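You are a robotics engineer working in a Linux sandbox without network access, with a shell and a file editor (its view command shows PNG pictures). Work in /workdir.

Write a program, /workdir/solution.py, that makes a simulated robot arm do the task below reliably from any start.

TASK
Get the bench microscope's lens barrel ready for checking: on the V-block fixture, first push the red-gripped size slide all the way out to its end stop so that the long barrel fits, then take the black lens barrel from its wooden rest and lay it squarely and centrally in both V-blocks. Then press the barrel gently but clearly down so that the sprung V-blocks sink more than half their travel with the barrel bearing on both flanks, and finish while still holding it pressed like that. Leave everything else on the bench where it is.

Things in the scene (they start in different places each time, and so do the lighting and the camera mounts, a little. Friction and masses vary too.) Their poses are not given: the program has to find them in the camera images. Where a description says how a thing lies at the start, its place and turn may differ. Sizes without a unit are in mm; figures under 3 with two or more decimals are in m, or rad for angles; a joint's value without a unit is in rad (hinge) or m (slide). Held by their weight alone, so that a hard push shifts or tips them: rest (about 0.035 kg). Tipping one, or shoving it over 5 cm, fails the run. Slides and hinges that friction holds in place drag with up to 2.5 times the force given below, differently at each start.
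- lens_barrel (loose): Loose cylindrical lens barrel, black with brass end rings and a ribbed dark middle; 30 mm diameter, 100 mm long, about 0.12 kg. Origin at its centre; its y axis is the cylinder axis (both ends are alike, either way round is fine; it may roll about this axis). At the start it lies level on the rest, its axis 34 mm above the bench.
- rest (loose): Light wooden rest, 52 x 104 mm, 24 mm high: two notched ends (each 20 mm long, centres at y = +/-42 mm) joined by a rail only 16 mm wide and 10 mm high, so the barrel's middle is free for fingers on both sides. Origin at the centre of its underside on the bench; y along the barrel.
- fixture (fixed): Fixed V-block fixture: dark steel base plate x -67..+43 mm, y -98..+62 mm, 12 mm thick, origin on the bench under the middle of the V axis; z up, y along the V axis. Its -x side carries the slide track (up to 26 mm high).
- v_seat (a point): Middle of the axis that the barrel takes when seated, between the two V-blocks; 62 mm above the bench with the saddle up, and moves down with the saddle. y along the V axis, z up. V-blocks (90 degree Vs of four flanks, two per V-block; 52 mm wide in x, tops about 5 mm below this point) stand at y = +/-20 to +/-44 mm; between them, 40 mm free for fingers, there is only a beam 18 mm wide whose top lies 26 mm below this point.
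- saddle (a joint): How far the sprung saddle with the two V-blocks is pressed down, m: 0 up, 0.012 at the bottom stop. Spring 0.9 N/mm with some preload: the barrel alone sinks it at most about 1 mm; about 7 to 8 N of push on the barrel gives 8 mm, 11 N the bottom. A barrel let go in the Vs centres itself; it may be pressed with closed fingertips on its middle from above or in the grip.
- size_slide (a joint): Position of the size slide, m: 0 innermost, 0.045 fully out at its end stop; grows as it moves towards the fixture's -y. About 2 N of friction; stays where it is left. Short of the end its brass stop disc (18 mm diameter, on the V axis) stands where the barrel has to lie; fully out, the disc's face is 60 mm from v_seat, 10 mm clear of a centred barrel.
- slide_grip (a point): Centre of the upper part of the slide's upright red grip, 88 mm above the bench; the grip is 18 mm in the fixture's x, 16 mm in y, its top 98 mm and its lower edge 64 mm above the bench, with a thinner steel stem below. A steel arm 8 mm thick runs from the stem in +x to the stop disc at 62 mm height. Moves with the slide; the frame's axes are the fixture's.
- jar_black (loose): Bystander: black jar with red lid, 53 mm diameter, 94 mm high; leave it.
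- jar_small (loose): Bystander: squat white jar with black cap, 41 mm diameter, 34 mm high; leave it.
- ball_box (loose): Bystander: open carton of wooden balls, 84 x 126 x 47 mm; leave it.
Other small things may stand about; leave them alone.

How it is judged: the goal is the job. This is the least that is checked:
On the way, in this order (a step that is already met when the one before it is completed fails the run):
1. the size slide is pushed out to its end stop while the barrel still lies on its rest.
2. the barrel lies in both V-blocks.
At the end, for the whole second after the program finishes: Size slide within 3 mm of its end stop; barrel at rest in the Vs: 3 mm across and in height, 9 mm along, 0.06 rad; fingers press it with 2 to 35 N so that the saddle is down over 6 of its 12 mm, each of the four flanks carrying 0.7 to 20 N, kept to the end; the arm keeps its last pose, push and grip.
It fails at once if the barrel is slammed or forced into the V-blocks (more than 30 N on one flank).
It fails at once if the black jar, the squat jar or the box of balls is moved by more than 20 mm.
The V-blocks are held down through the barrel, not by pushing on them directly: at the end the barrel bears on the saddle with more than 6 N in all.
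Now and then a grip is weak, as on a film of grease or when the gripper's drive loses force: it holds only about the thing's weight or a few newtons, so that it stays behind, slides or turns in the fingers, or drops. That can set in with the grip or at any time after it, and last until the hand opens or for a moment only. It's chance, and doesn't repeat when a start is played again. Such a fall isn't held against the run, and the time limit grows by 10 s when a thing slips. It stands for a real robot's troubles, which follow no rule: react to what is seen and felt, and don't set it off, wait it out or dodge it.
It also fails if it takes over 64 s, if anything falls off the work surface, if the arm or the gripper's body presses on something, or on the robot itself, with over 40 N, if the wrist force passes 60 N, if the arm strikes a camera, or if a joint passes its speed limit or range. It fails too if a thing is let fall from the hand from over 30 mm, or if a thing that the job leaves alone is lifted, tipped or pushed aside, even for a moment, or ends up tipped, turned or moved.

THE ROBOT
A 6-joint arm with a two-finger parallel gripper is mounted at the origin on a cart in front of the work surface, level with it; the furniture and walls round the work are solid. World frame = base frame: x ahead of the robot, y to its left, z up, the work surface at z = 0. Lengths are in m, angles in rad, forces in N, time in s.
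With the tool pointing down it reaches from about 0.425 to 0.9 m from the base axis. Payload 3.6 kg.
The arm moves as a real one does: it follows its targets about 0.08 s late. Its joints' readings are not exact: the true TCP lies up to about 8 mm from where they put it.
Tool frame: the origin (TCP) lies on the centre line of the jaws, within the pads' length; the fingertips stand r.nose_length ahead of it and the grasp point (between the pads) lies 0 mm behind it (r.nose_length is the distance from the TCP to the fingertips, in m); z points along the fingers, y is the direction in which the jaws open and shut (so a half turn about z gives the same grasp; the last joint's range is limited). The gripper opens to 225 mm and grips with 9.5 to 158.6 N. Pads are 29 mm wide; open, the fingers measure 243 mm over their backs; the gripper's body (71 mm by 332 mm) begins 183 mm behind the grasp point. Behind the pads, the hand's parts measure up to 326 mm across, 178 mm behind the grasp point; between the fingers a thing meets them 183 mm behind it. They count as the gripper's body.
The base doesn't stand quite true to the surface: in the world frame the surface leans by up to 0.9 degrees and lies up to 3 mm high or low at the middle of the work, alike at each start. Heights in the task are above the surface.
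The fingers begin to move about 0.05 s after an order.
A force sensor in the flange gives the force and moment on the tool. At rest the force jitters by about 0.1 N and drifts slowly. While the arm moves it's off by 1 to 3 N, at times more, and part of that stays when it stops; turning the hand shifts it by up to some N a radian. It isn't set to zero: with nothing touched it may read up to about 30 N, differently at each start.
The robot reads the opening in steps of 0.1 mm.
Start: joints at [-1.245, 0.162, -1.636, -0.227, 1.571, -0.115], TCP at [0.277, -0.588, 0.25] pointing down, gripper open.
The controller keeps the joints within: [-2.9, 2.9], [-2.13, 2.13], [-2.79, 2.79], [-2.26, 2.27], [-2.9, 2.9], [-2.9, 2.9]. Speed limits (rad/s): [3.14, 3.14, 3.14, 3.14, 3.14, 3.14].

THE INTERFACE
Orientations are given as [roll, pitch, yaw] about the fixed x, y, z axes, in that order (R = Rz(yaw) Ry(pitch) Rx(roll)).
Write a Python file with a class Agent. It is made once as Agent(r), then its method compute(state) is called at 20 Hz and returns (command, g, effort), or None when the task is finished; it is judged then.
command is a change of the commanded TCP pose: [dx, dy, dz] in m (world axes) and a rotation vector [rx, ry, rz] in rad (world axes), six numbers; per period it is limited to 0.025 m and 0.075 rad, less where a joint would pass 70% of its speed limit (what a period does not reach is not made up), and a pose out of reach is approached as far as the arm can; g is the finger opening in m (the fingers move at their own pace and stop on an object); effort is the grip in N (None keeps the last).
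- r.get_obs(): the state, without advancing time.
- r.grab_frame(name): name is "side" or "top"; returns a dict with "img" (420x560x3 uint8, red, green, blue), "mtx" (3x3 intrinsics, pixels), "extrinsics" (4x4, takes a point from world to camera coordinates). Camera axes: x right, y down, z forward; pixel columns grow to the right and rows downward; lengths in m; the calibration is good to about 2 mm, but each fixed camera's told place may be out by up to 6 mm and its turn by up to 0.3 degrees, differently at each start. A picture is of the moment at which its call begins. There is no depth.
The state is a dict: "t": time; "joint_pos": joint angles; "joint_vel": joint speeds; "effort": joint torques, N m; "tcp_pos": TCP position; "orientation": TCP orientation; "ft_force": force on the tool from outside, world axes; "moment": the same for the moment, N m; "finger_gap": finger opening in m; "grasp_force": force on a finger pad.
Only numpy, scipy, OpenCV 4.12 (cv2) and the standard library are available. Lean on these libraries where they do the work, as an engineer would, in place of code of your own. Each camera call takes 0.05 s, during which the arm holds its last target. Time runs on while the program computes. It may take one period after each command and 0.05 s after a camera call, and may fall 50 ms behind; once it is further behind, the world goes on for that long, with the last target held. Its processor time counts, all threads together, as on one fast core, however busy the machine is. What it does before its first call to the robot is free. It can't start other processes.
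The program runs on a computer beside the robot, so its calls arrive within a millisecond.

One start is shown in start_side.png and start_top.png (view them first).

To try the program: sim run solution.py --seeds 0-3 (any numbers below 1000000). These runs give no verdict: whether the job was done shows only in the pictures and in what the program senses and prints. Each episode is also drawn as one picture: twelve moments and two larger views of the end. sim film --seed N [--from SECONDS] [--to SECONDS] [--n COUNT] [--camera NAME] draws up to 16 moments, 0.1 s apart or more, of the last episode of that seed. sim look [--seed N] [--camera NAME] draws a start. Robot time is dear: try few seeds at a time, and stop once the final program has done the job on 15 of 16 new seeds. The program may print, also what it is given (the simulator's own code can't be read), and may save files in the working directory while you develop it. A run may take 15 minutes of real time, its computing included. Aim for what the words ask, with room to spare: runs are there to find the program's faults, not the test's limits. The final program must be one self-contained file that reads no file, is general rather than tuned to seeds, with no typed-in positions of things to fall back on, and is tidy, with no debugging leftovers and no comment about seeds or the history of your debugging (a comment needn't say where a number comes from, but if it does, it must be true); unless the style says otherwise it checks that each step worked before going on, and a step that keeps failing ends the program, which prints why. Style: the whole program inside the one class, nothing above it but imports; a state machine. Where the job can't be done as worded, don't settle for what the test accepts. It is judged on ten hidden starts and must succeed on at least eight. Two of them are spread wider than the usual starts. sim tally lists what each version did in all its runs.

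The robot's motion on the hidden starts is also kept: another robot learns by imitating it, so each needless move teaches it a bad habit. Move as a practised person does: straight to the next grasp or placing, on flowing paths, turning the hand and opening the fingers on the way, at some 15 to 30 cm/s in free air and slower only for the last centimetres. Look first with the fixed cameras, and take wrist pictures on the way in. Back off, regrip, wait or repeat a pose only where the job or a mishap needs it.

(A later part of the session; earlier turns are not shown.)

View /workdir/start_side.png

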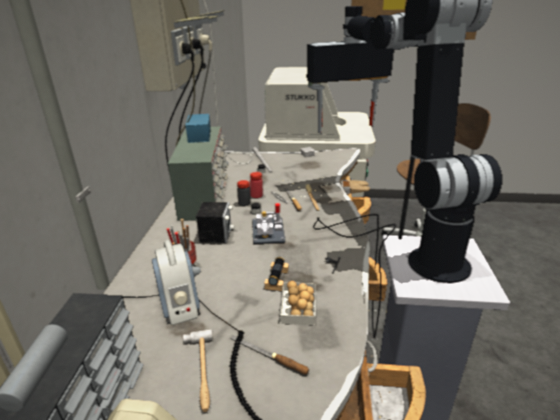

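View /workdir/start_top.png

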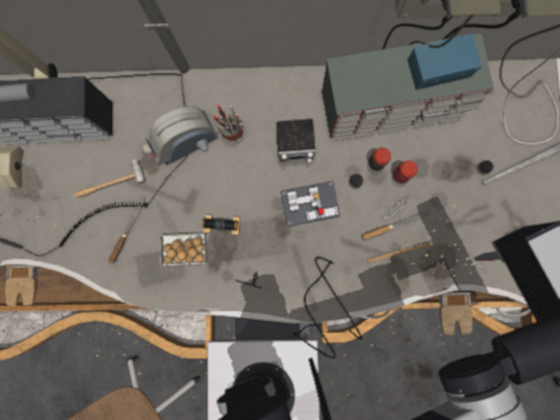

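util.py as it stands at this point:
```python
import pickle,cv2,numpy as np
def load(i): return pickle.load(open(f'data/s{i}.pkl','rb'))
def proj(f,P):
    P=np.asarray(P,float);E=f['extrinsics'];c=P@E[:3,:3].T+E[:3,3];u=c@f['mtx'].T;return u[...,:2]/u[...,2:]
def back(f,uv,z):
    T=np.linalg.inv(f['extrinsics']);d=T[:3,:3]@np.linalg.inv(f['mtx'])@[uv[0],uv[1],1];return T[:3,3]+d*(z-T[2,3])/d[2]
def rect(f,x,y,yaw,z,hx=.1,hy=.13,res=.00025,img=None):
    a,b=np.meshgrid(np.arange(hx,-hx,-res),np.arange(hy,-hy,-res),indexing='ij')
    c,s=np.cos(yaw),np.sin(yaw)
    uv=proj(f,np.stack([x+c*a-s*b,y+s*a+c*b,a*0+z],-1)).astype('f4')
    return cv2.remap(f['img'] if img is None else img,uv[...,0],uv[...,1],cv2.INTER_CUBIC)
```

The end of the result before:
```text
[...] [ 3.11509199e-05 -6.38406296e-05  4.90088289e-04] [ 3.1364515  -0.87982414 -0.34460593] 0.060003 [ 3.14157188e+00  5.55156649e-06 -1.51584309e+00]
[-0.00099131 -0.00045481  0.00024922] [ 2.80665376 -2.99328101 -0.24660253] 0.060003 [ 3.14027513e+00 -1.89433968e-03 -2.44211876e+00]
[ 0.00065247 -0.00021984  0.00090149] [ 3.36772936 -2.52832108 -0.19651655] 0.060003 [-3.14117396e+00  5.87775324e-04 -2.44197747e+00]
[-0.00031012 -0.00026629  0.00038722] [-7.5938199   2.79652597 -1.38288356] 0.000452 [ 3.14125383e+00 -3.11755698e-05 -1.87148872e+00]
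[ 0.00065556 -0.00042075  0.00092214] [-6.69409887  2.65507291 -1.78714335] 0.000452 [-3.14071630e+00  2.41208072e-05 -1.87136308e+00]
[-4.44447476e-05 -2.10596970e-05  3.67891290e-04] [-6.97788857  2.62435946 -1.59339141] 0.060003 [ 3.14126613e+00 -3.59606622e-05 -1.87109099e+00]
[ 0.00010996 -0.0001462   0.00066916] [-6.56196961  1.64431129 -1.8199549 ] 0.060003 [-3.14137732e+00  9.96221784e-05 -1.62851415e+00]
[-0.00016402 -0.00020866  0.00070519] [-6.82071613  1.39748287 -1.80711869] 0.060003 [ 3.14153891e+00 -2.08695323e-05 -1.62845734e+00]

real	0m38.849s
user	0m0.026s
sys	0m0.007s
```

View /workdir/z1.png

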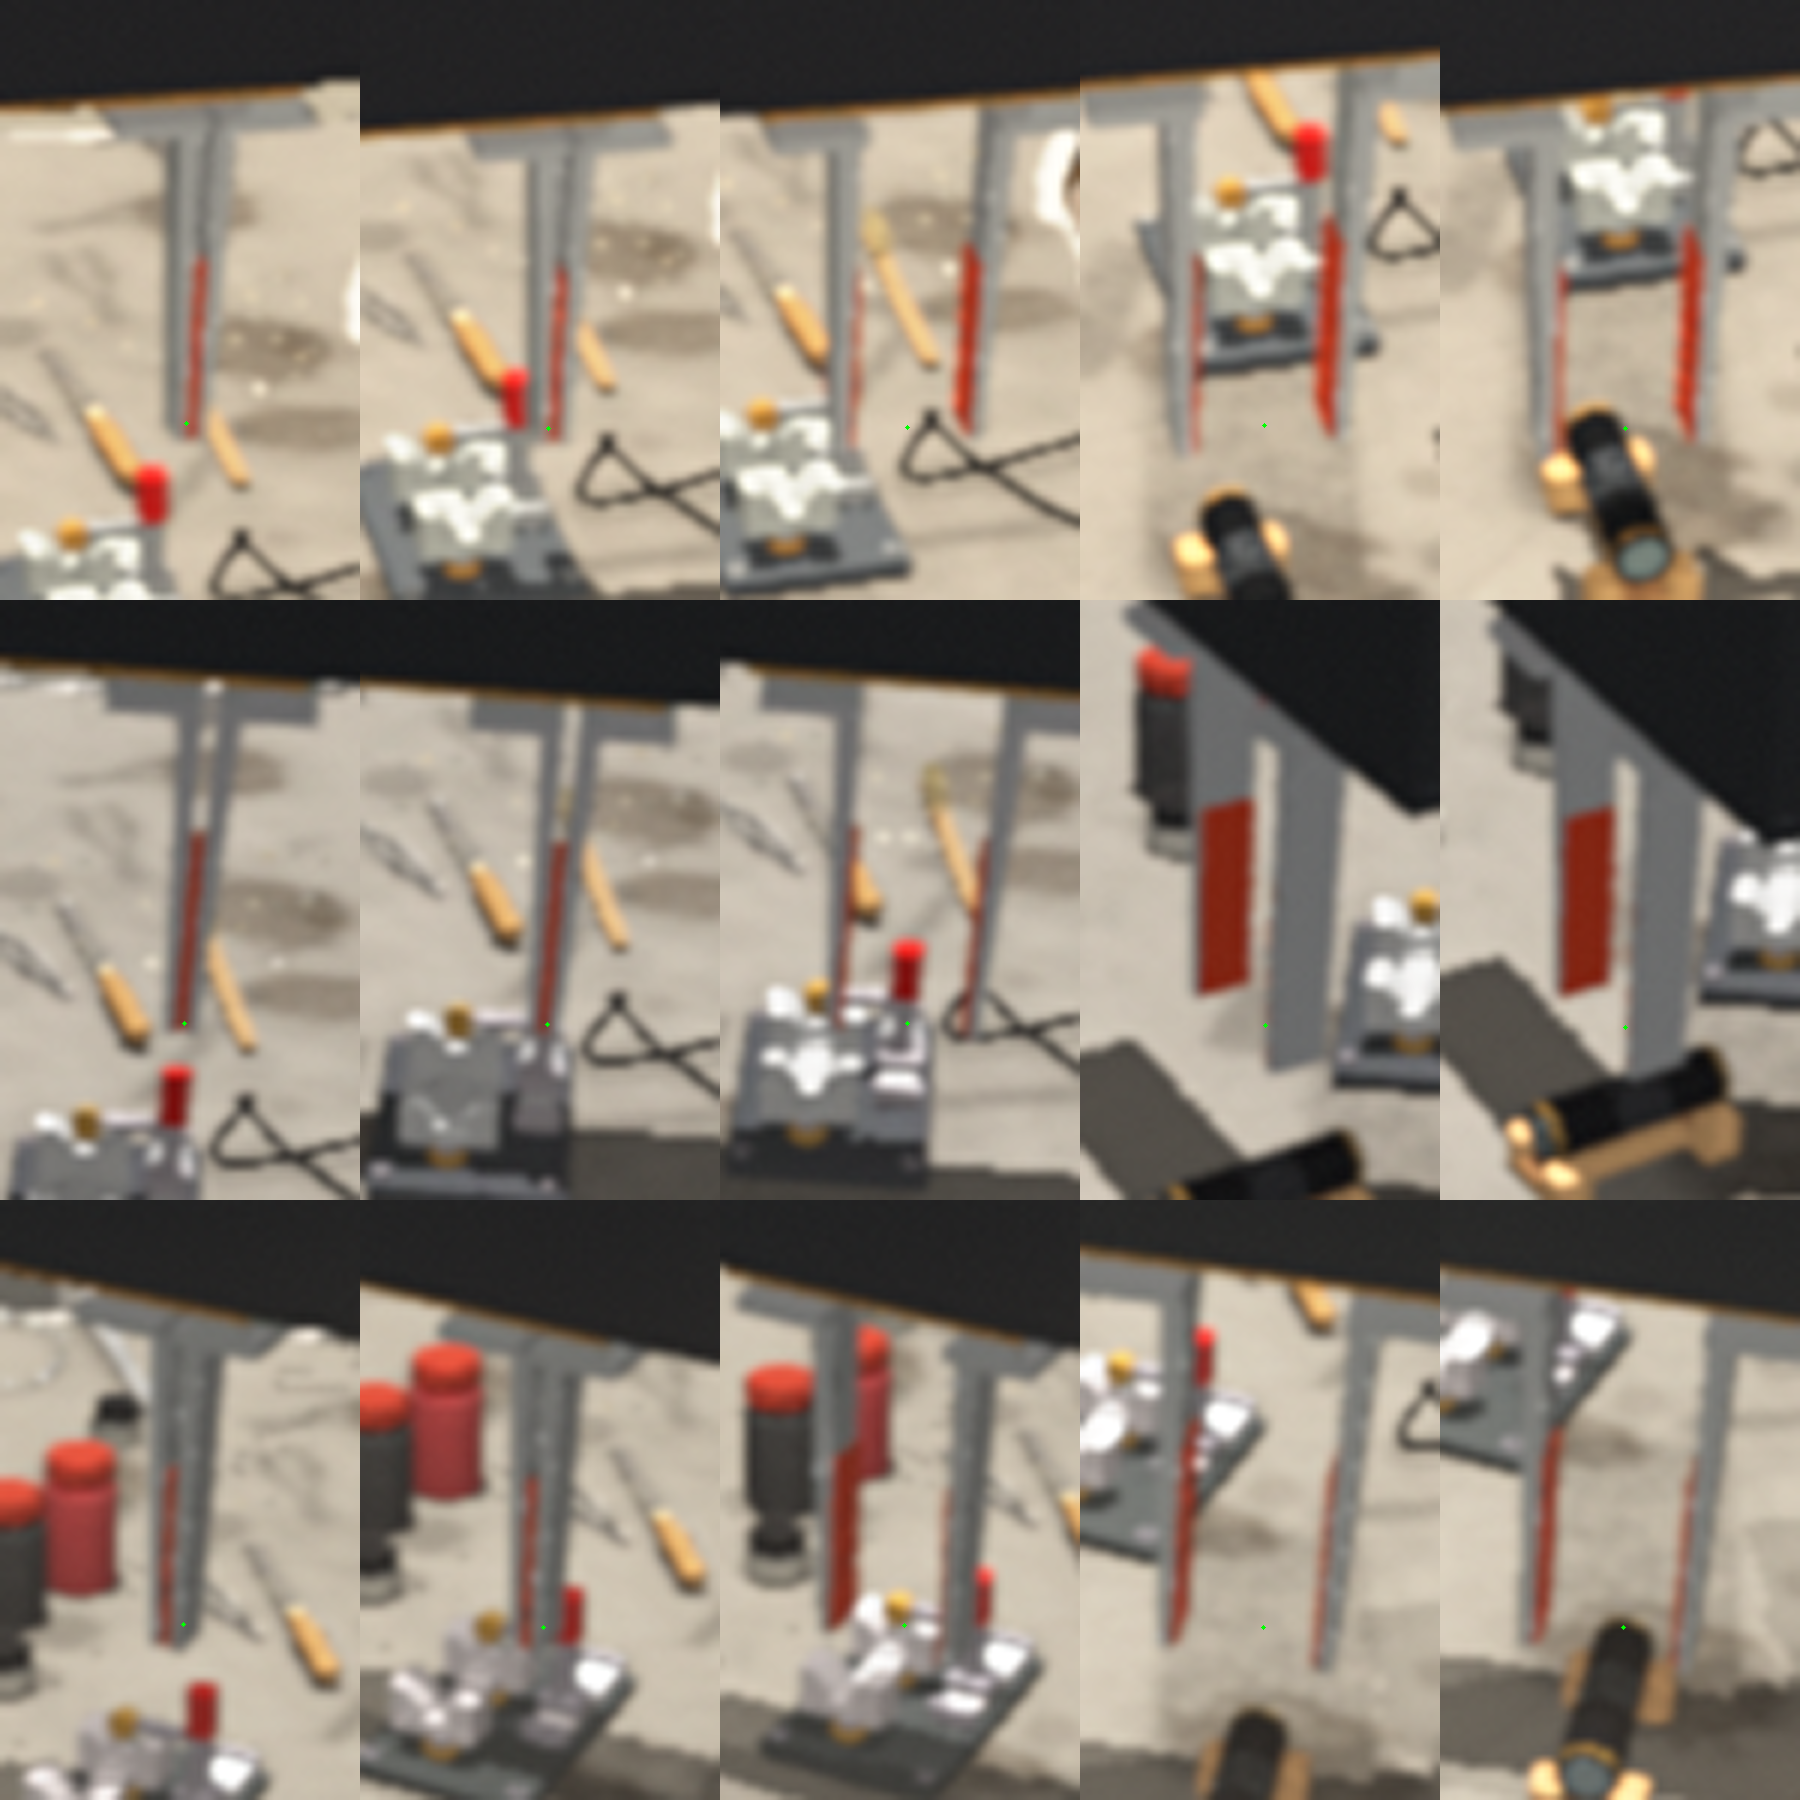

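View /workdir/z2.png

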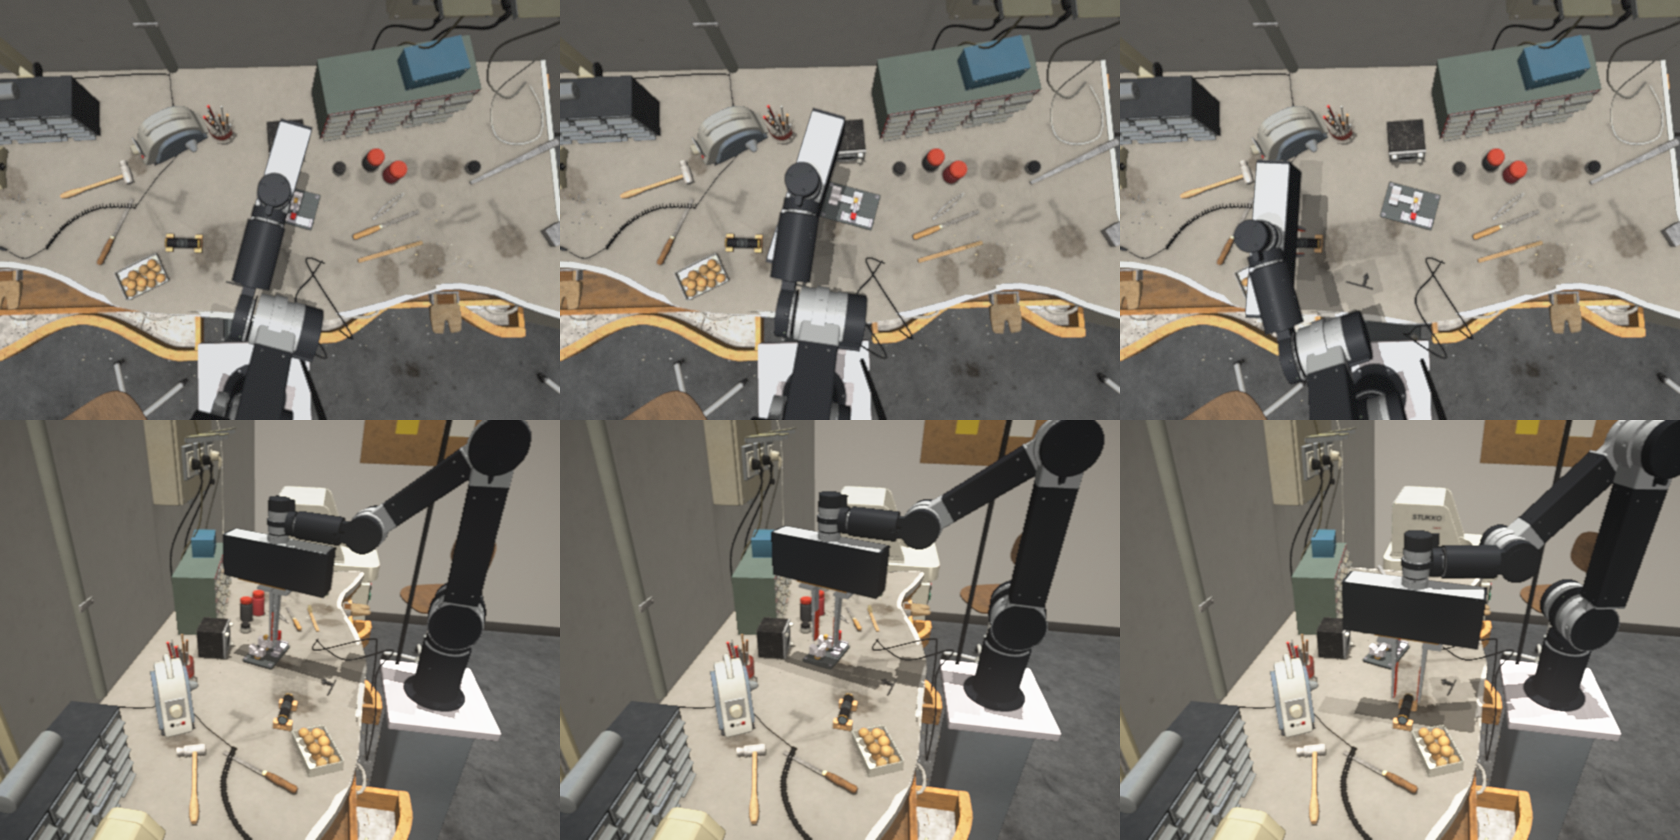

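```bash
cd /workdir; python3 -c "
from util import *
np.set_printoptions(suppress=True,linewidth=200,precision=2)
d=pickle.load(open('data/hov0.pkl','rb'))
for s in d['log'][::1][30:125]: print('%.2f'%s['t'],s['tcp_pos']*1000,s['ft_force'],s['moment'],'%.1f'%(1000*s['finger_gap']),s['grasp_force'])
print([ (round(s['t'],2),round(s['finger_gap'],3)) for s in d['log'][:40:3]])
"
```

View /workdir/pics/film_32_3.png

```text
1.73 [ 355.45 -293.78  196.19] [ 0.08 -4.28 -2.63] [ 0.06 -0.   -0.01] 35.0 0.0
1.78 [ 359.21 -279.56  193.57] [-0.89 -4.33 -1.02] [ 0.07 -0.01 -0.01] 28.2 0.0
1.83 [ 362.9  -265.5   190.96] [ 0.45 -4.6   0.47] [ 0.08  0.01 -0.01] 21.5 0.0
1.88 [ 366.57 -251.78  188.51] [-0.44 -3.82  0.27] [ 0.08 -0.   -0.  ] 14.7 0.0
1.93 [ 370.1  -238.34  186.03] [ 2.37 -4.21 -2.71] [ 0.09  0.   -0.01] 8.0 0.0
1.98 [ 373.56 -225.23  183.63] [-0.43 -5.46 -1.47] [0.08 0.01 0.01] 2.8 0.0
2.03 [ 376.89 -212.53  181.28] [ 0.2  -4.29 -2.18] [0.08 0.01 0.  ] 1.0 0.0
2.08 [ 380.12 -200.28  179.  ] [ 1.58 -3.47 -2.24] [ 0.1   0.02 -0.01] 0.5 0.0
2.13 [ 383.21 -188.49  176.84] [-1.75 -2.98 -2.64] [ 0.09  0.01 -0.01] 0.5 0.0
2.18 [ 386.17 -177.27  174.78] [ 1.27 -4.03 -2.76] [ 0.1  0.  -0. ] 0.5 0.0
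2.23 [ 388.93 -166.65  172.78] [ 2.77 -4.68 -2.96] [ 0.09 -0.01  0.  ] 0.5 0.0
2.28 [ 391.61 -156.61  170.99] [ 1.38 -4.42 -0.92] [ 0.1   0.01 -0.02] 0.5 0.0
2.33 [ 394.02 -147.29  169.24] [ 0.47 -5.21 -1.64] [ 0.13 -0.    0.  ] 0.5 0.0
2.38 [ 396.3  -138.68  167.67] [ 0.51 -4.09 -1.71] [ 0.14  0.01 -0.  ] 0.5 0.0
2.43 [ 398.31 -130.87  166.28] [-0.68 -6.18 -2.58] [ 0.12  0.   -0.  ] 0.5 0.0
2.48 [ 400.2  -123.89  165.23] [ 0.79 -4.53 -2.95] [0.13 0.01 0.  ] 0.5 0.0
2.53 [ 401.95 -117.8   164.48] [-0.34 -3.78 -2.14] [ 0.15  0.   -0.  ] 0.5 0.0
2.58 [ 403.48 -112.59  163.94] [ 0.51 -3.79 -2.38] [0.15 0.   0.  ] 0.5 0.0
2.63 [ 404.66 -108.36  163.48] [ 0.21 -4.52 -1.54] [ 0.15  0.01 -0.01] 0.5 0.0
2.68 [ 405.66 -105.13  163.23] [ 0.33 -5.38 -1.68] [ 0.16  0.01 -0.  ] 0.5 0.0
2.73 [ 406.31 -102.89  163.03] [-0.57 -4.59 -2.13] [ 0.19  0.01 -0.01] 0.5 0.0
2.78 [ 406.65 -101.69  162.86] [ 0.27 -4.27 -0.99] [ 0.16 -0.02 -0.  ] 0.5 0.0
2.83 [ 406.72 -101.27  162.54] [-0.04 -5.09 -2.18] [ 0.05  0.03 -0.01] 0.5 0.0
2.88 [ 406.59 -101.07  162.11] [-0.73 -5.5  -1.79] [ 0.03  0.04 -0.01] 0.5 0.0
2.93 [ 406.49 -101.01  161.74] [-0.85 -5.97 -1.72] [-0.    0.06 -0.01] 0.5 0.0
2.98 [ 406.46 -101.    161.5 ] [-0.82 -5.74 -2.03] [ 0.01  0.04 -0.  ] 0.5 0.0
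3.03 [ 406.37 -100.98  161.22] [ 0.11 -5.49 -1.7 ] [0.   0.05 0.  ] 0.5 0.0
3.08 [ 406.29 -100.96  161.02] [-0.16 -5.95 -1.81] [ 0.01  0.04 -0.  ] 0.5 0.0
3.13 [ 406.26 -100.93  160.86] [-0.75 -5.66 -1.26] [ 0.    0.04 -0.01] 0.5 0.0
3.28 [ 406.24 -100.89  160.58] [-0.06 -5.44 -1.29] [-0.    0.04 -0.  ] 0.5 0.0
3.33 [ 406.33 -100.94  159.94] [-0.8  -5.6  -0.74] [ 0.    0.04 -0.01] 0.5 0.0
3.38 [ 406.47 -100.99  158.2 ] [-0.35 -6.48 -0.1 ] [-0.03  0.04 -0.01] 0.5 0.0
3.43 [ 406.56 -101.05  155.03] [ 0.4  -5.8   0.49] [-0.01  0.02 -0.  ] 0.5 0.0
3.48 [ 406.49 -101.    150.54] [ 0.81 -5.35 -1.2 ] [0.01 0.03 0.01] 0.5 0.0
3.53 [ 406.41 -100.99  145.14] [-2.03 -5.5  -1.6 ] [0.01 0.03 0.01] 0.5 0.0
3.58 [ 406.33 -100.94  139.05] [-0.71 -5.84 -2.96] [0.   0.04 0.01] 0.5 0.0
3.63 [ 406.29 -100.89  132.6 ] [ 0.41 -5.89 -3.04] [ 0.    0.04 -0.  ] 0.5 0.0
3.68 [ 406.19 -100.9   126.02] [-0.41 -5.57 -3.72] [ 0.01  0.03 -0.  ] 0.5 0.0
3.73 [ 406.09 -100.87  119.53] [ 0.39 -5.26 -2.92] [-0.    0.03  0.  ] 0.5 0.0
3.78 [ 405.98 -100.81  113.46] [ 0.51 -4.82 -2.38] [0.   0.03 0.01] 0.5 0.0
3.83 [ 405.92 -100.75  108.11] [-0.31 -5.59 -3.62] [0.   0.03 0.  ] 0.5 0.0
3.88 [ 405.78 -100.71  103.68] [-0.1  -5.95 -3.24] [-0.01  0.03  0.  ] 0.5 0.0
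3.93 [ 405.69 -100.64  100.49] [-0.74 -5.39 -4.65] [-0.    0.04  0.01] 0.5 0.0
3.98 [ 405.68 -100.64   98.78] [-0.64 -5.28 -3.43] [ 0.    0.05 -0.01] 0.5 0.0
4.03 [ 405.78 -100.74   98.3 ] [-0.59 -5.67 -2.73] [ 0.02  0.04 -0.02] 0.5 0.0
4.08 [ 406.01 -100.8    98.35] [-0.27 -5.46 -1.98] [-0.    0.01 -0.01] 0.5 0.0
4.13 [ 406.16 -100.86   98.45] [-0.08 -5.48 -2.34] [ 0.    0.01 -0.  ] 0.5 0.0
4.18 [ 406.1  -100.88   98.41] [-0.12 -5.54 -2.26] [ 0.    0.03 -0.01] 0.5 0.0
4.23 [ 406.13 -100.84   98.43] [-0.2  -5.83 -2.  ] [ 0.    0.04 -0.  ] 0.5 0.0
4.28 [ 406.14 -100.84   98.43] [-0.3  -5.36 -2.6 ] [ 0.    0.04 -0.  ] 0.5 0.0
4.33 [ 406.12 -100.84   98.42] [-0.13 -5.26 -2.32] [ 0.02  0.03 -0.  ] 0.5 0.0
4.48 [ 406.16 -100.76   98.45] [-0.33 -5.65 -2.1 ] [-0.03  0.05 -0.01] 0.5 0.0
4.53 [ 406.31 -100.15   98.44] [-0.34 -6.85 -2.57] [-0.16  0.05 -0.01] 3.4 0.0
4.58 [406.65 -98.81  98.92] [ 1.14 -8.44 -2.13] [-0.27 -0.12  0.  ] 8.8 0.0
4.63 [406.17 -96.05 100.15] [ 2.53 -7.89 -2.36] [-0.25 -0.12  0.01] 15.1 0.0
4.68 [404.46 -91.77 101.43] [ 0.88 -8.12 -3.64] [-0.17 -0.02  0.01] 21.7 0.0
4.73 [402.49 -86.65 103.22] [ 0.91 -7.07 -2.04] [-0.12  0.    0.01] 28.4 0.0
4.78 [400.55 -80.97 105.5 ] [ 0.27 -7.42 -3.28] [-0.08  0.    0.01] 35.1 0.0
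4.83 [398.55 -74.98 107.96] [ 0.08 -6.39 -1.92] [-0.06  0.01  0.01] 41.8 0.0
4.88 [396.55 -68.86 110.46] [ 0.22 -6.82 -2.01] [-0.03  0.01  0.01] 48.6 0.0
4.93 [394.39 -62.85 112.69] [-0.63 -5.88 -1.9 ] [0.04 0.03 0.  ] 55.1 0.0
4.98 [392.27 -57.18 114.62] [-1.32 -6.75 -0.31] [ 0.08  0.07 -0.02] 58.3 0.0
5.03 [390.26 -52.15 116.16] [-0.77 -5.32 -0.77] [0.12 0.08 0.  ] 59.4 0.0
5.08 [388.58 -48.04 117.38] [-1.25 -3.67 -1.53] [ 0.16  0.1  -0.  ] 59.8 0.0
5.13 [387.29 -45.11 118.17] [ 0.32 -3.97 -1.08] [0.2  0.11 0.  ] 59.9 0.0
5.18 [386.59 -43.55 118.58] [-0.6  -4.32 -0.87] [ 0.15  0.11 -0.  ] 60.0 0.0
5.23 [386.3  -42.92 118.68] [ 0.08 -4.44 -1.61] [0.05 0.07 0.  ] 60.0 0.0
5.28 [386.26 -42.87 118.7 ] [ 0.09 -5.28 -2.22] [0.02 0.02 0.  ] 60.0 0.0
5.33 [386.21 -42.86 118.67] [-0.06 -5.21 -2.18] [-0.01  0.03  0.01] 60.0 0.0
5.38 [386.24 -42.85 118.71] [ 0.1  -5.5  -1.49] [-0.01  0.03  0.  ] 60.0 0.0
5.43 [386.17 -42.88 118.63] [ 0.48 -5.65 -1.76] [-0.    0.03  0.01] 60.0 0.0
5.48 [386.18 -42.87 118.67] [ 0.12 -5.16 -2.03] [-0.01  0.03  0.01] 60.0 0.0
5.53 [386.2  -42.85 118.65] [-0.67 -5.27 -2.89] [ 0.02  0.2  -0.01] 60.0 0.0
5.68 [387.32 -43.23 119.79] [-0.39 -5.62 -2.19] [ 0.    0.03 -0.  ] 60.0 0.0
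5.73 [387.67 -42.88 120.09] [-0.72 -6.57 -1.84] [-0.16  0.06 -0.01] 60.0 0.0
5.78 [388.12 -41.47 120.37] [-0.14 -7.55 -2.72] [-0.19  0.08  0.  ] 60.0 0.0
5.83 [388.93 -38.83 120.89] [-0.22 -7.36 -2.2 ] [-0.18  0.08  0.  ] 60.0 0.0
5.88 [389.97 -34.96 121.54] [-0.77 -6.93 -2.76] [-0.18  0.08 -0.02] 60.0 0.0
5.93 [391.32 -29.95 122.43] [-0.29 -7.18 -2.67] [-0.16  0.08 -0.01] 60.0 0.0
5.98 [392.8  -23.9  123.32] [-2.58 -8.37 -2.04] [-0.13  0.07 -0.02] 60.0 0.0
6.03 [394.16 -16.86 123.81] [-0.29 -8.15 -0.2 ] [-0.12  0.09 -0.  ] 60.0 0.0
6.08 [395.61  -9.02 124.23] [ 1.1  -7.65 -1.08] [-0.11  0.08 -0.  ] 60.0 0.0
6.13 [396.97  -0.41 124.46] [ 0.54 -5.81 -2.39] [-0.09  0.07 -0.01] 60.0 0.0
6.18 [398.39   8.83 124.68] [-0.12 -6.36 -1.68] [-0.07  0.06  0.  ] 60.0 0.0
6.23 [399.73  18.62 124.79] [-0.65 -4.82 -1.8 ] [-0.06  0.05 -0.  ] 60.0 0.0
6.28 [401.01  28.83 124.83] [-0.06 -6.23 -2.25] [-0.04  0.05 -0.01] 60.0 0.0
6.33 [402.25  39.35 124.84] [-0.73 -6.31 -3.35] [-0.05  0.05 -0.  ] 60.0 0.0
6.38 [403.84  50.05 125.03] [-1.34 -5.59 -2.84] [-0.04  0.09 -0.  ] 60.0 0.0
6.43 [405.89  60.83 125.51] [ 1.04 -4.71 -1.58] [-0.02  0.05  0.01] 60.0 0.0
6.48 [408.07  71.67 126.12] [ 0.15 -6.46 -3.13] [0.   0.05 0.  ] 60.0 0.0
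6.53 [410.13  82.52 126.61] [ 0.18 -5.18 -2.3 ] [ 0.01  0.04 -0.  ] 60.0 0.0
6.58 [412.24  93.14 127.17] [-1.09 -5.73 -0.95] [ 0.01  0.04 -0.  ] 60.0 0.0
6.63 [414.24 103.55 127.64] [ 0.67 -5.85 -1.89] [0.05 0.04 0.01] 60.0 0.0
6.68 [416.19 113.65 128.15] [-1.59 -7.   -2.31] [ 0.05  0.03 -0.01] 60.0 0.0
6.73 [418.04 123.27 128.63] [-0.57 -7.34 -0.77] [ 0.07  0.04 -0.01] 60.0 0.0
[(0.0, 0.225), (0.38, 0.217), (0.53, 0.197), (0.68, 0.177), (0.83, 0.157), (0.98, 0.136), (1.13, 0.116), (1.28, 0.096), (1.43, 0.075), (1.58, 0.055), (1.73, 0.035), (1.88, 0.015), (2.03, 0.001), (2.18, 0.0)]
```

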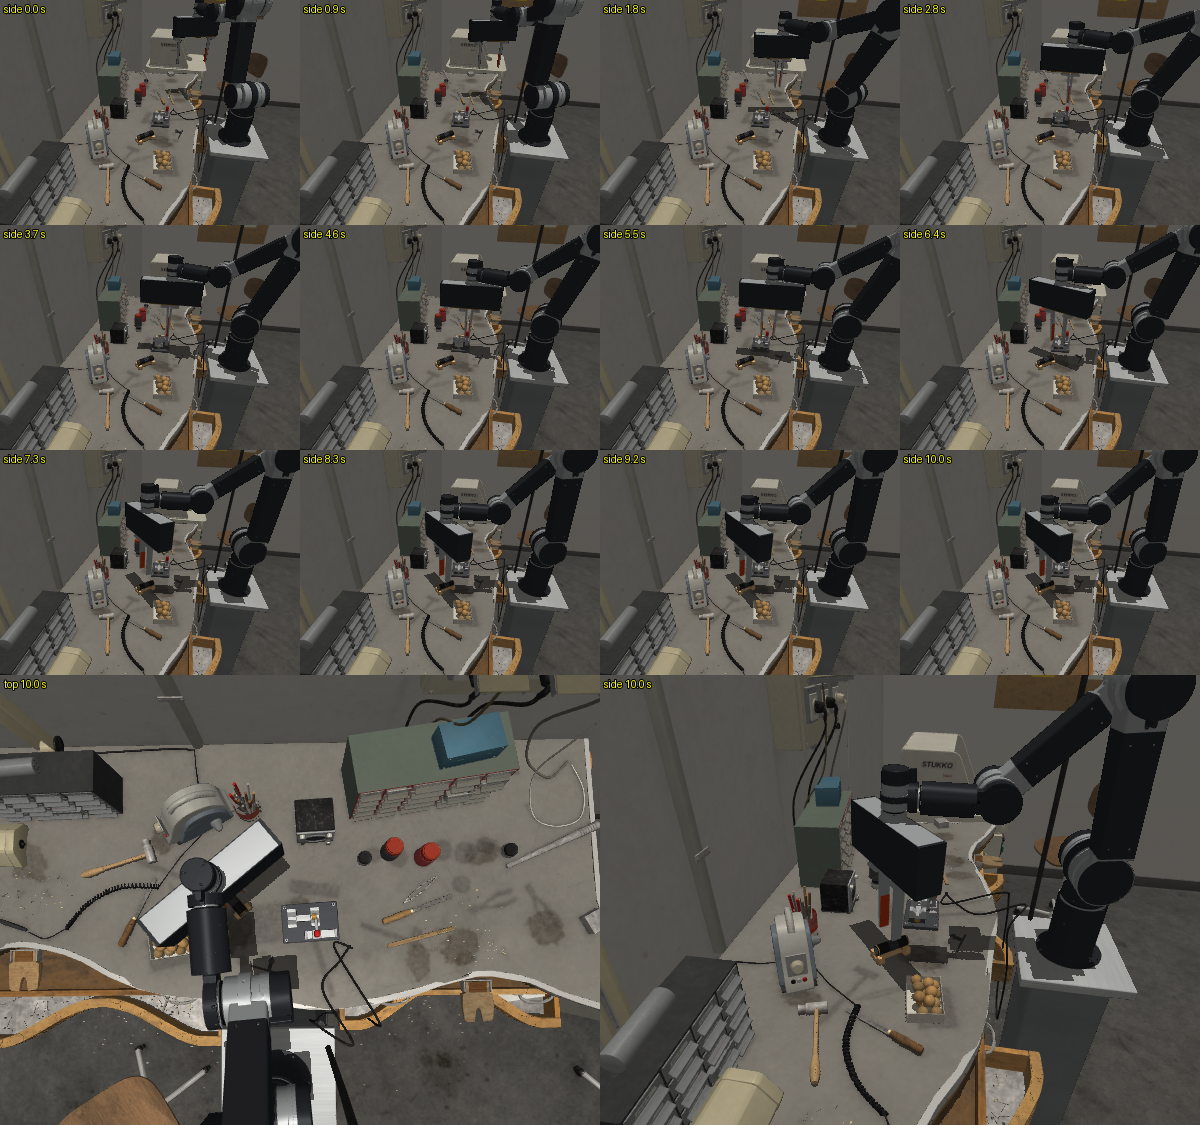

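```bash
cd /workdir; python3 -c "
from util import *
np.set_printoptions(suppress=True,linewidth=200,precision=3)
for i in (0,3,4):
  d=pickle.load(open(f'data/hov{i}.pkl','rb'))
  for P in d['pics'][1:]: print(P['st']['tcp_pos'],P['cmd'],P['st']['joint_pos'],P['st']['effort'])
d=pickle.load(open(f'data/hov0.pkl','rb'))
for s in d['log'][80:115]: print('%.2f'%s['t'],s['tcp_pos']*1000,s['joint_pos'],s['effort'])
# planar kinematics
from scipy.optimize import least_squares
L=[s for i in range(6) for s in pickle.load(open(f'data/hov{i}.pkl','rb'))['log']]
Q=np.array([s['joint_pos'] for s in L]);P=np.array([s['tcp_pos'] for s in L])
r=P[:,0]*np.cos(Q[:,0])+P[:,1]*np.sin(Q[:,0]);t=-P[:,0]*np.sin(Q[:,0])+P[:,1]*np.cos(Q[:,0])
print('lateral',t.mean(),t.std(), (Q[:,1]-Q[:,2]+Q[:,3]).std(),(Q[:,1]-Q[:,2]+Q[:,3]).mean())
A=np.c_[np.sin(Q[:,1]),np.cos(Q[:,1]),np.sin(Q[:,1]-Q[:,2]),np.cos(Q[:,1]-Q[:,2]),np.ones(len(Q))]
print(np.linalg.lstsq(A,np.c_[r,P[:,2]],rcond=None)[:2])
"
```

```text
[ 0.406 -0.101  0.161] [ 0.406 -0.101  0.16 ] [-0.423 -0.333 -2.349 -0.446  1.571  0.841] [ 13.014   8.224  23.046 -18.011  -0.209   1.809]
[ 0.406 -0.101  0.098] [ 0.406 -0.101  0.098] [-0.423 -0.213 -2.493 -0.709  1.571  0.841] [ 15.269   2.332  20.17  -17.888  -0.301   1.892]
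[ 0.386 -0.043  0.119] [ 0.388 -0.043  0.12 ] [-0.304 -0.351 -2.495 -0.57   1.571  0.96 ] [  9.437 -36.266  56.063  -4.983  -0.609   1.818]
[0.43  0.175 0.13 ] [0.43  0.176 0.13 ] [ 0.225 -0.151 -2.331 -0.609  1.571  1.477] [ 11.1     0.005  53.178 -18.008  -0.806   1.766]
[0.431 0.176 0.081] [0.43  0.176 0.08 ] [ 0.226 -0.04  -2.429 -0.819  1.571  1.477] [  9.835  -6.229  16.873 -18.008  -1.035   1.635]
[ 0.408 -0.064  0.161] [ 0.408 -0.064  0.16 ] [-0.338 -0.35  -2.358 -0.438  1.571  1.178] [ 12.968   9.104  23.13  -18.055  -0.185   1.801]
[ 0.408 -0.064  0.098] [ 0.408 -0.064  0.098] [-0.338 -0.23  -2.504 -0.703  1.571  1.178] [ 12.888   3.243  20.274 -17.905  -0.383   1.918]
[ 0.405 -0.004  0.12 ] [ 0.404 -0.004  0.12 ] [-0.195 -0.306 -2.468 -0.591  1.571  1.32 ] [  9.001 -41.458  53.677  -4.721  -0.591   1.8  ]
[0.512 0.119 0.13 ] [0.513 0.119 0.13 ] [ 0.085  0.002 -2.195 -0.623  1.571  2.528] [ 12.948  -9.107  52.774 -19.047  -0.702   1.826]
[0.513 0.119 0.081] [0.513 0.119 0.08 ] [ 0.086  0.1   -2.281 -0.811  1.571  2.528] [ 12.779 -15.47   16.904 -18.024  -0.869   1.791]
[ 0.514 -0.07   0.16 ] [ 0.514 -0.07   0.16 ] [-0.28  -0.061 -2.152 -0.52   1.571  1.591] [ 13.143  -6.817  54.797 -18.121  -0.245   1.843]
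[ 0.515 -0.07   0.099] [ 0.514 -0.07   0.098] [-0.28   0.046 -2.269 -0.745  1.571  1.591] [ 13.333 -13.262  18.279 -17.888  -0.357   1.862]
[ 0.532 -0.012  0.12 ] [ 0.532 -0.012  0.12 ] [-0.164  0.034 -2.199 -0.662  1.571  1.707] [  9.316 -64.673  52.743  -4.729  -0.719   1.769]
[0.437 0.198 0.131] [0.437 0.198 0.13 ] [ 0.268 -0.112 -2.299 -0.617  1.571  1.896] [ 10.023 -52.311  20.511  -4.804  -0.987   1.781]
[0.437 0.197 0.081] [0.437 0.198 0.08 ] [ 0.268 -0.005 -2.396 -0.819  1.571  1.896] [  7.404  -4.949  17.945 -18.029  -1.107   1.771]
4.33 [ 406.121 -100.839   98.423] [-0.423 -0.213 -2.493 -0.709  1.571  0.841] [ 15.269   2.332  20.17  -17.888  -0.301   1.892]
4.48 [ 406.162 -100.762   98.452] [-0.423 -0.213 -2.493 -0.709  1.571  0.841] [ 13.69   -8.019  20.082 -16.563  -0.346   2.048]
4.53 [ 406.312 -100.145   98.444] [-0.421 -0.213 -2.493 -0.709  1.571  0.843] [ 15.203 -43.648  18.986 -11.176  -0.389   2.011]
4.58 [406.65  -98.806  98.919] [-0.418 -0.214 -2.493 -0.709  1.571  0.846] [ 16.484 -56.292  18.608  -2.605  -0.388   2.05 ]
4.63 [406.175 -96.054 100.151] [-0.412 -0.221 -2.493 -0.703  1.571  0.852] [ 16.381 -54.14   17.997  -2.653  -0.338   2.086]
4.68 [404.46  -91.774 101.432] [-0.404 -0.231 -2.494 -0.692  1.571  0.86 ] [ 16.114 -52.749  19.098  -3.466  -0.431   2.092]
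4.73 [402.491 -86.653 103.225] [-0.395 -0.245 -2.495 -0.679  1.571  0.87 ] [ 15.745 -50.794  19.586  -3.623  -0.444   2.111]
4.78 [400.546 -80.972 105.502] [-0.384 -0.259 -2.495 -0.664  1.571  0.881] [ 15.271 -48.753  19.8    -3.599  -0.464   2.095]
4.83 [398.551 -74.979 107.964] [-0.371 -0.275 -2.495 -0.649  1.571  0.893] [ 14.791 -46.593  20.063  -3.675  -0.392   2.044]
4.88 [396.548 -68.855 110.464] [-0.359 -0.291 -2.495 -0.634  1.571  0.905] [ 14.229 -44.527  21.632  -3.656  -0.409   2.075]
4.93 [394.389 -62.849 112.687] [-0.346 -0.305 -2.495 -0.619  1.571  0.918] [ 13.749 -42.511  24.316  -3.917  -0.458   1.988]
4.98 [392.272 -57.181 114.62 ] [-0.335 -0.319 -2.495 -0.605  1.571  0.929] [ 13.043 -40.681  27.749  -4.197  -0.421   2.009]
5.03 [390.26  -52.149 116.165] [-0.324 -0.331 -2.495 -0.593  1.571  0.94 ] [ 12.253 -38.977  31.553  -4.542  -0.506   1.899]
5.08 [388.584 -48.038 117.381] [-0.315 -0.34  -2.495 -0.583  1.571  0.949] [ 11.449 -37.261  35.248  -4.852  -0.444   1.874]
5.13 [387.291 -45.106 118.169] [-0.309 -0.347 -2.495 -0.575  1.571  0.955] [ 10.564 -35.639  38.424  -5.24   -0.516   1.754]
5.18 [386.586 -43.553 118.582] [-0.306 -0.35  -2.495 -0.572  1.571  0.958] [ 10.817 -36.223  40.895  -5.22   -0.525   1.769]
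5.23 [386.303 -42.922 118.683] [-0.304 -0.351 -2.495 -0.57   1.571  0.96 ] [ 12.063 -38.472  43.224  -4.892  -0.517   1.808]
5.28 [386.257 -42.869 118.697] [-0.304 -0.351 -2.495 -0.57   1.571  0.96 ] [ 12.571 -39.362  45.572  -4.72   -0.52    1.856]
5.33 [386.208 -42.856 118.668] [-0.304 -0.351 -2.495 -0.57   1.571  0.96 ] [ 11.233 -37.981  47.963  -4.722  -0.472   1.81 ]
5.38 [386.241 -42.849 118.71 ] [-0.304 -0.352 -2.495 -0.57   1.571  0.96 ] [ 10.564 -37.293  50.386  -4.707  -0.57    1.796]
5.43 [386.167 -42.876 118.633] [-0.304 -0.351 -2.495 -0.57   1.571  0.96 ] [ 10.129 -36.93   52.877  -4.677  -0.54    1.842]
5.48 [386.182 -42.866 118.666] [-0.304 -0.352 -2.495 -0.57   1.571  0.96 ] [  9.784 -36.594  55.305  -4.679  -0.583   1.811]
5.53 [386.198 -42.854 118.653] [-0.304 -0.351 -2.495 -0.57   1.571  0.96 ] [  9.437 -36.266  56.063  -4.983  -0.609   1.818]
5.68 [387.315 -43.227 119.791] [-0.304 -0.352 -2.493 -0.57   1.571  0.96 ] [ 15.247 -34.994  54.014  -4.922  -0.572   2.018]
5.73 [387.673 -42.879 120.094] [-0.303 -0.352 -2.493 -0.569  1.571  0.961] [ 15.907 -32.485  54.11   -4.754  -0.617   2.103]
5.78 [388.116 -41.468 120.373] [-0.299 -0.351 -2.492 -0.569  1.571  0.965] [ 16.67  -27.531  54.277  -4.613  -0.606   2.091]
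5.83 [388.93  -38.832 120.887] [-0.292 -0.351 -2.491 -0.569  1.571  0.973] [ 16.979 -19.397  54.384  -4.293  -0.674   2.126]
5.88 [389.971 -34.963 121.538] [-0.282 -0.352 -2.49  -0.569  1.571  0.983] [17.151 -7.115 54.576 -4.004 -0.659  2.134]
5.93 [391.325 -29.952 122.432] [-0.268 -0.352 -2.488 -0.57   1.571  0.996] [17.249 10.664 54.725 -3.929 -0.614  2.18 ]
5.98 [392.804 -23.898 123.319] [-0.252 -0.351 -2.486 -0.57   1.571  1.012] [17.037 13.23  54.195 -4.145 -0.67   2.261]
6.03 [394.161 -16.859 123.811] [-0.233 -0.349 -2.484 -0.569  1.571  1.03 ] [17.068 12.826 54.476 -4.673 -0.648  2.278]
6.08 [395.608  -9.024 124.227] [-0.213 -0.346 -2.481 -0.57   1.571  1.05 ] [17.083 12.761 54.705 -5.71  -0.616  2.334]
6.13 [396.966  -0.412 124.461] [-0.191 -0.342 -2.477 -0.569  1.571  1.071] [17.004 12.715 54.854 -7.284 -0.687  2.305]
6.18 [398.388   8.834 124.676] [-0.167 -0.337 -2.473 -0.569  1.571  1.095] [16.883 12.622 54.98  -9.367 -0.617  2.282]
6.23 [399.728  18.624 124.787] [-0.141 -0.33  -2.468 -0.569  1.571  1.119] [ 16.71   12.552  55.013 -12.044  -0.627   2.291]
lateral 0.07479322376627899 1.2588868724969186e-05 0.003125725423142865 1.5697520238917826
(array([[ 0.429, -0.   ],
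       [ 0.011,  0.437],
       [ 0.363,  0.012],
       [-0.011,  0.337],
       [ 0.209, -0.117]]), array([0.001, 0.   ]))
```

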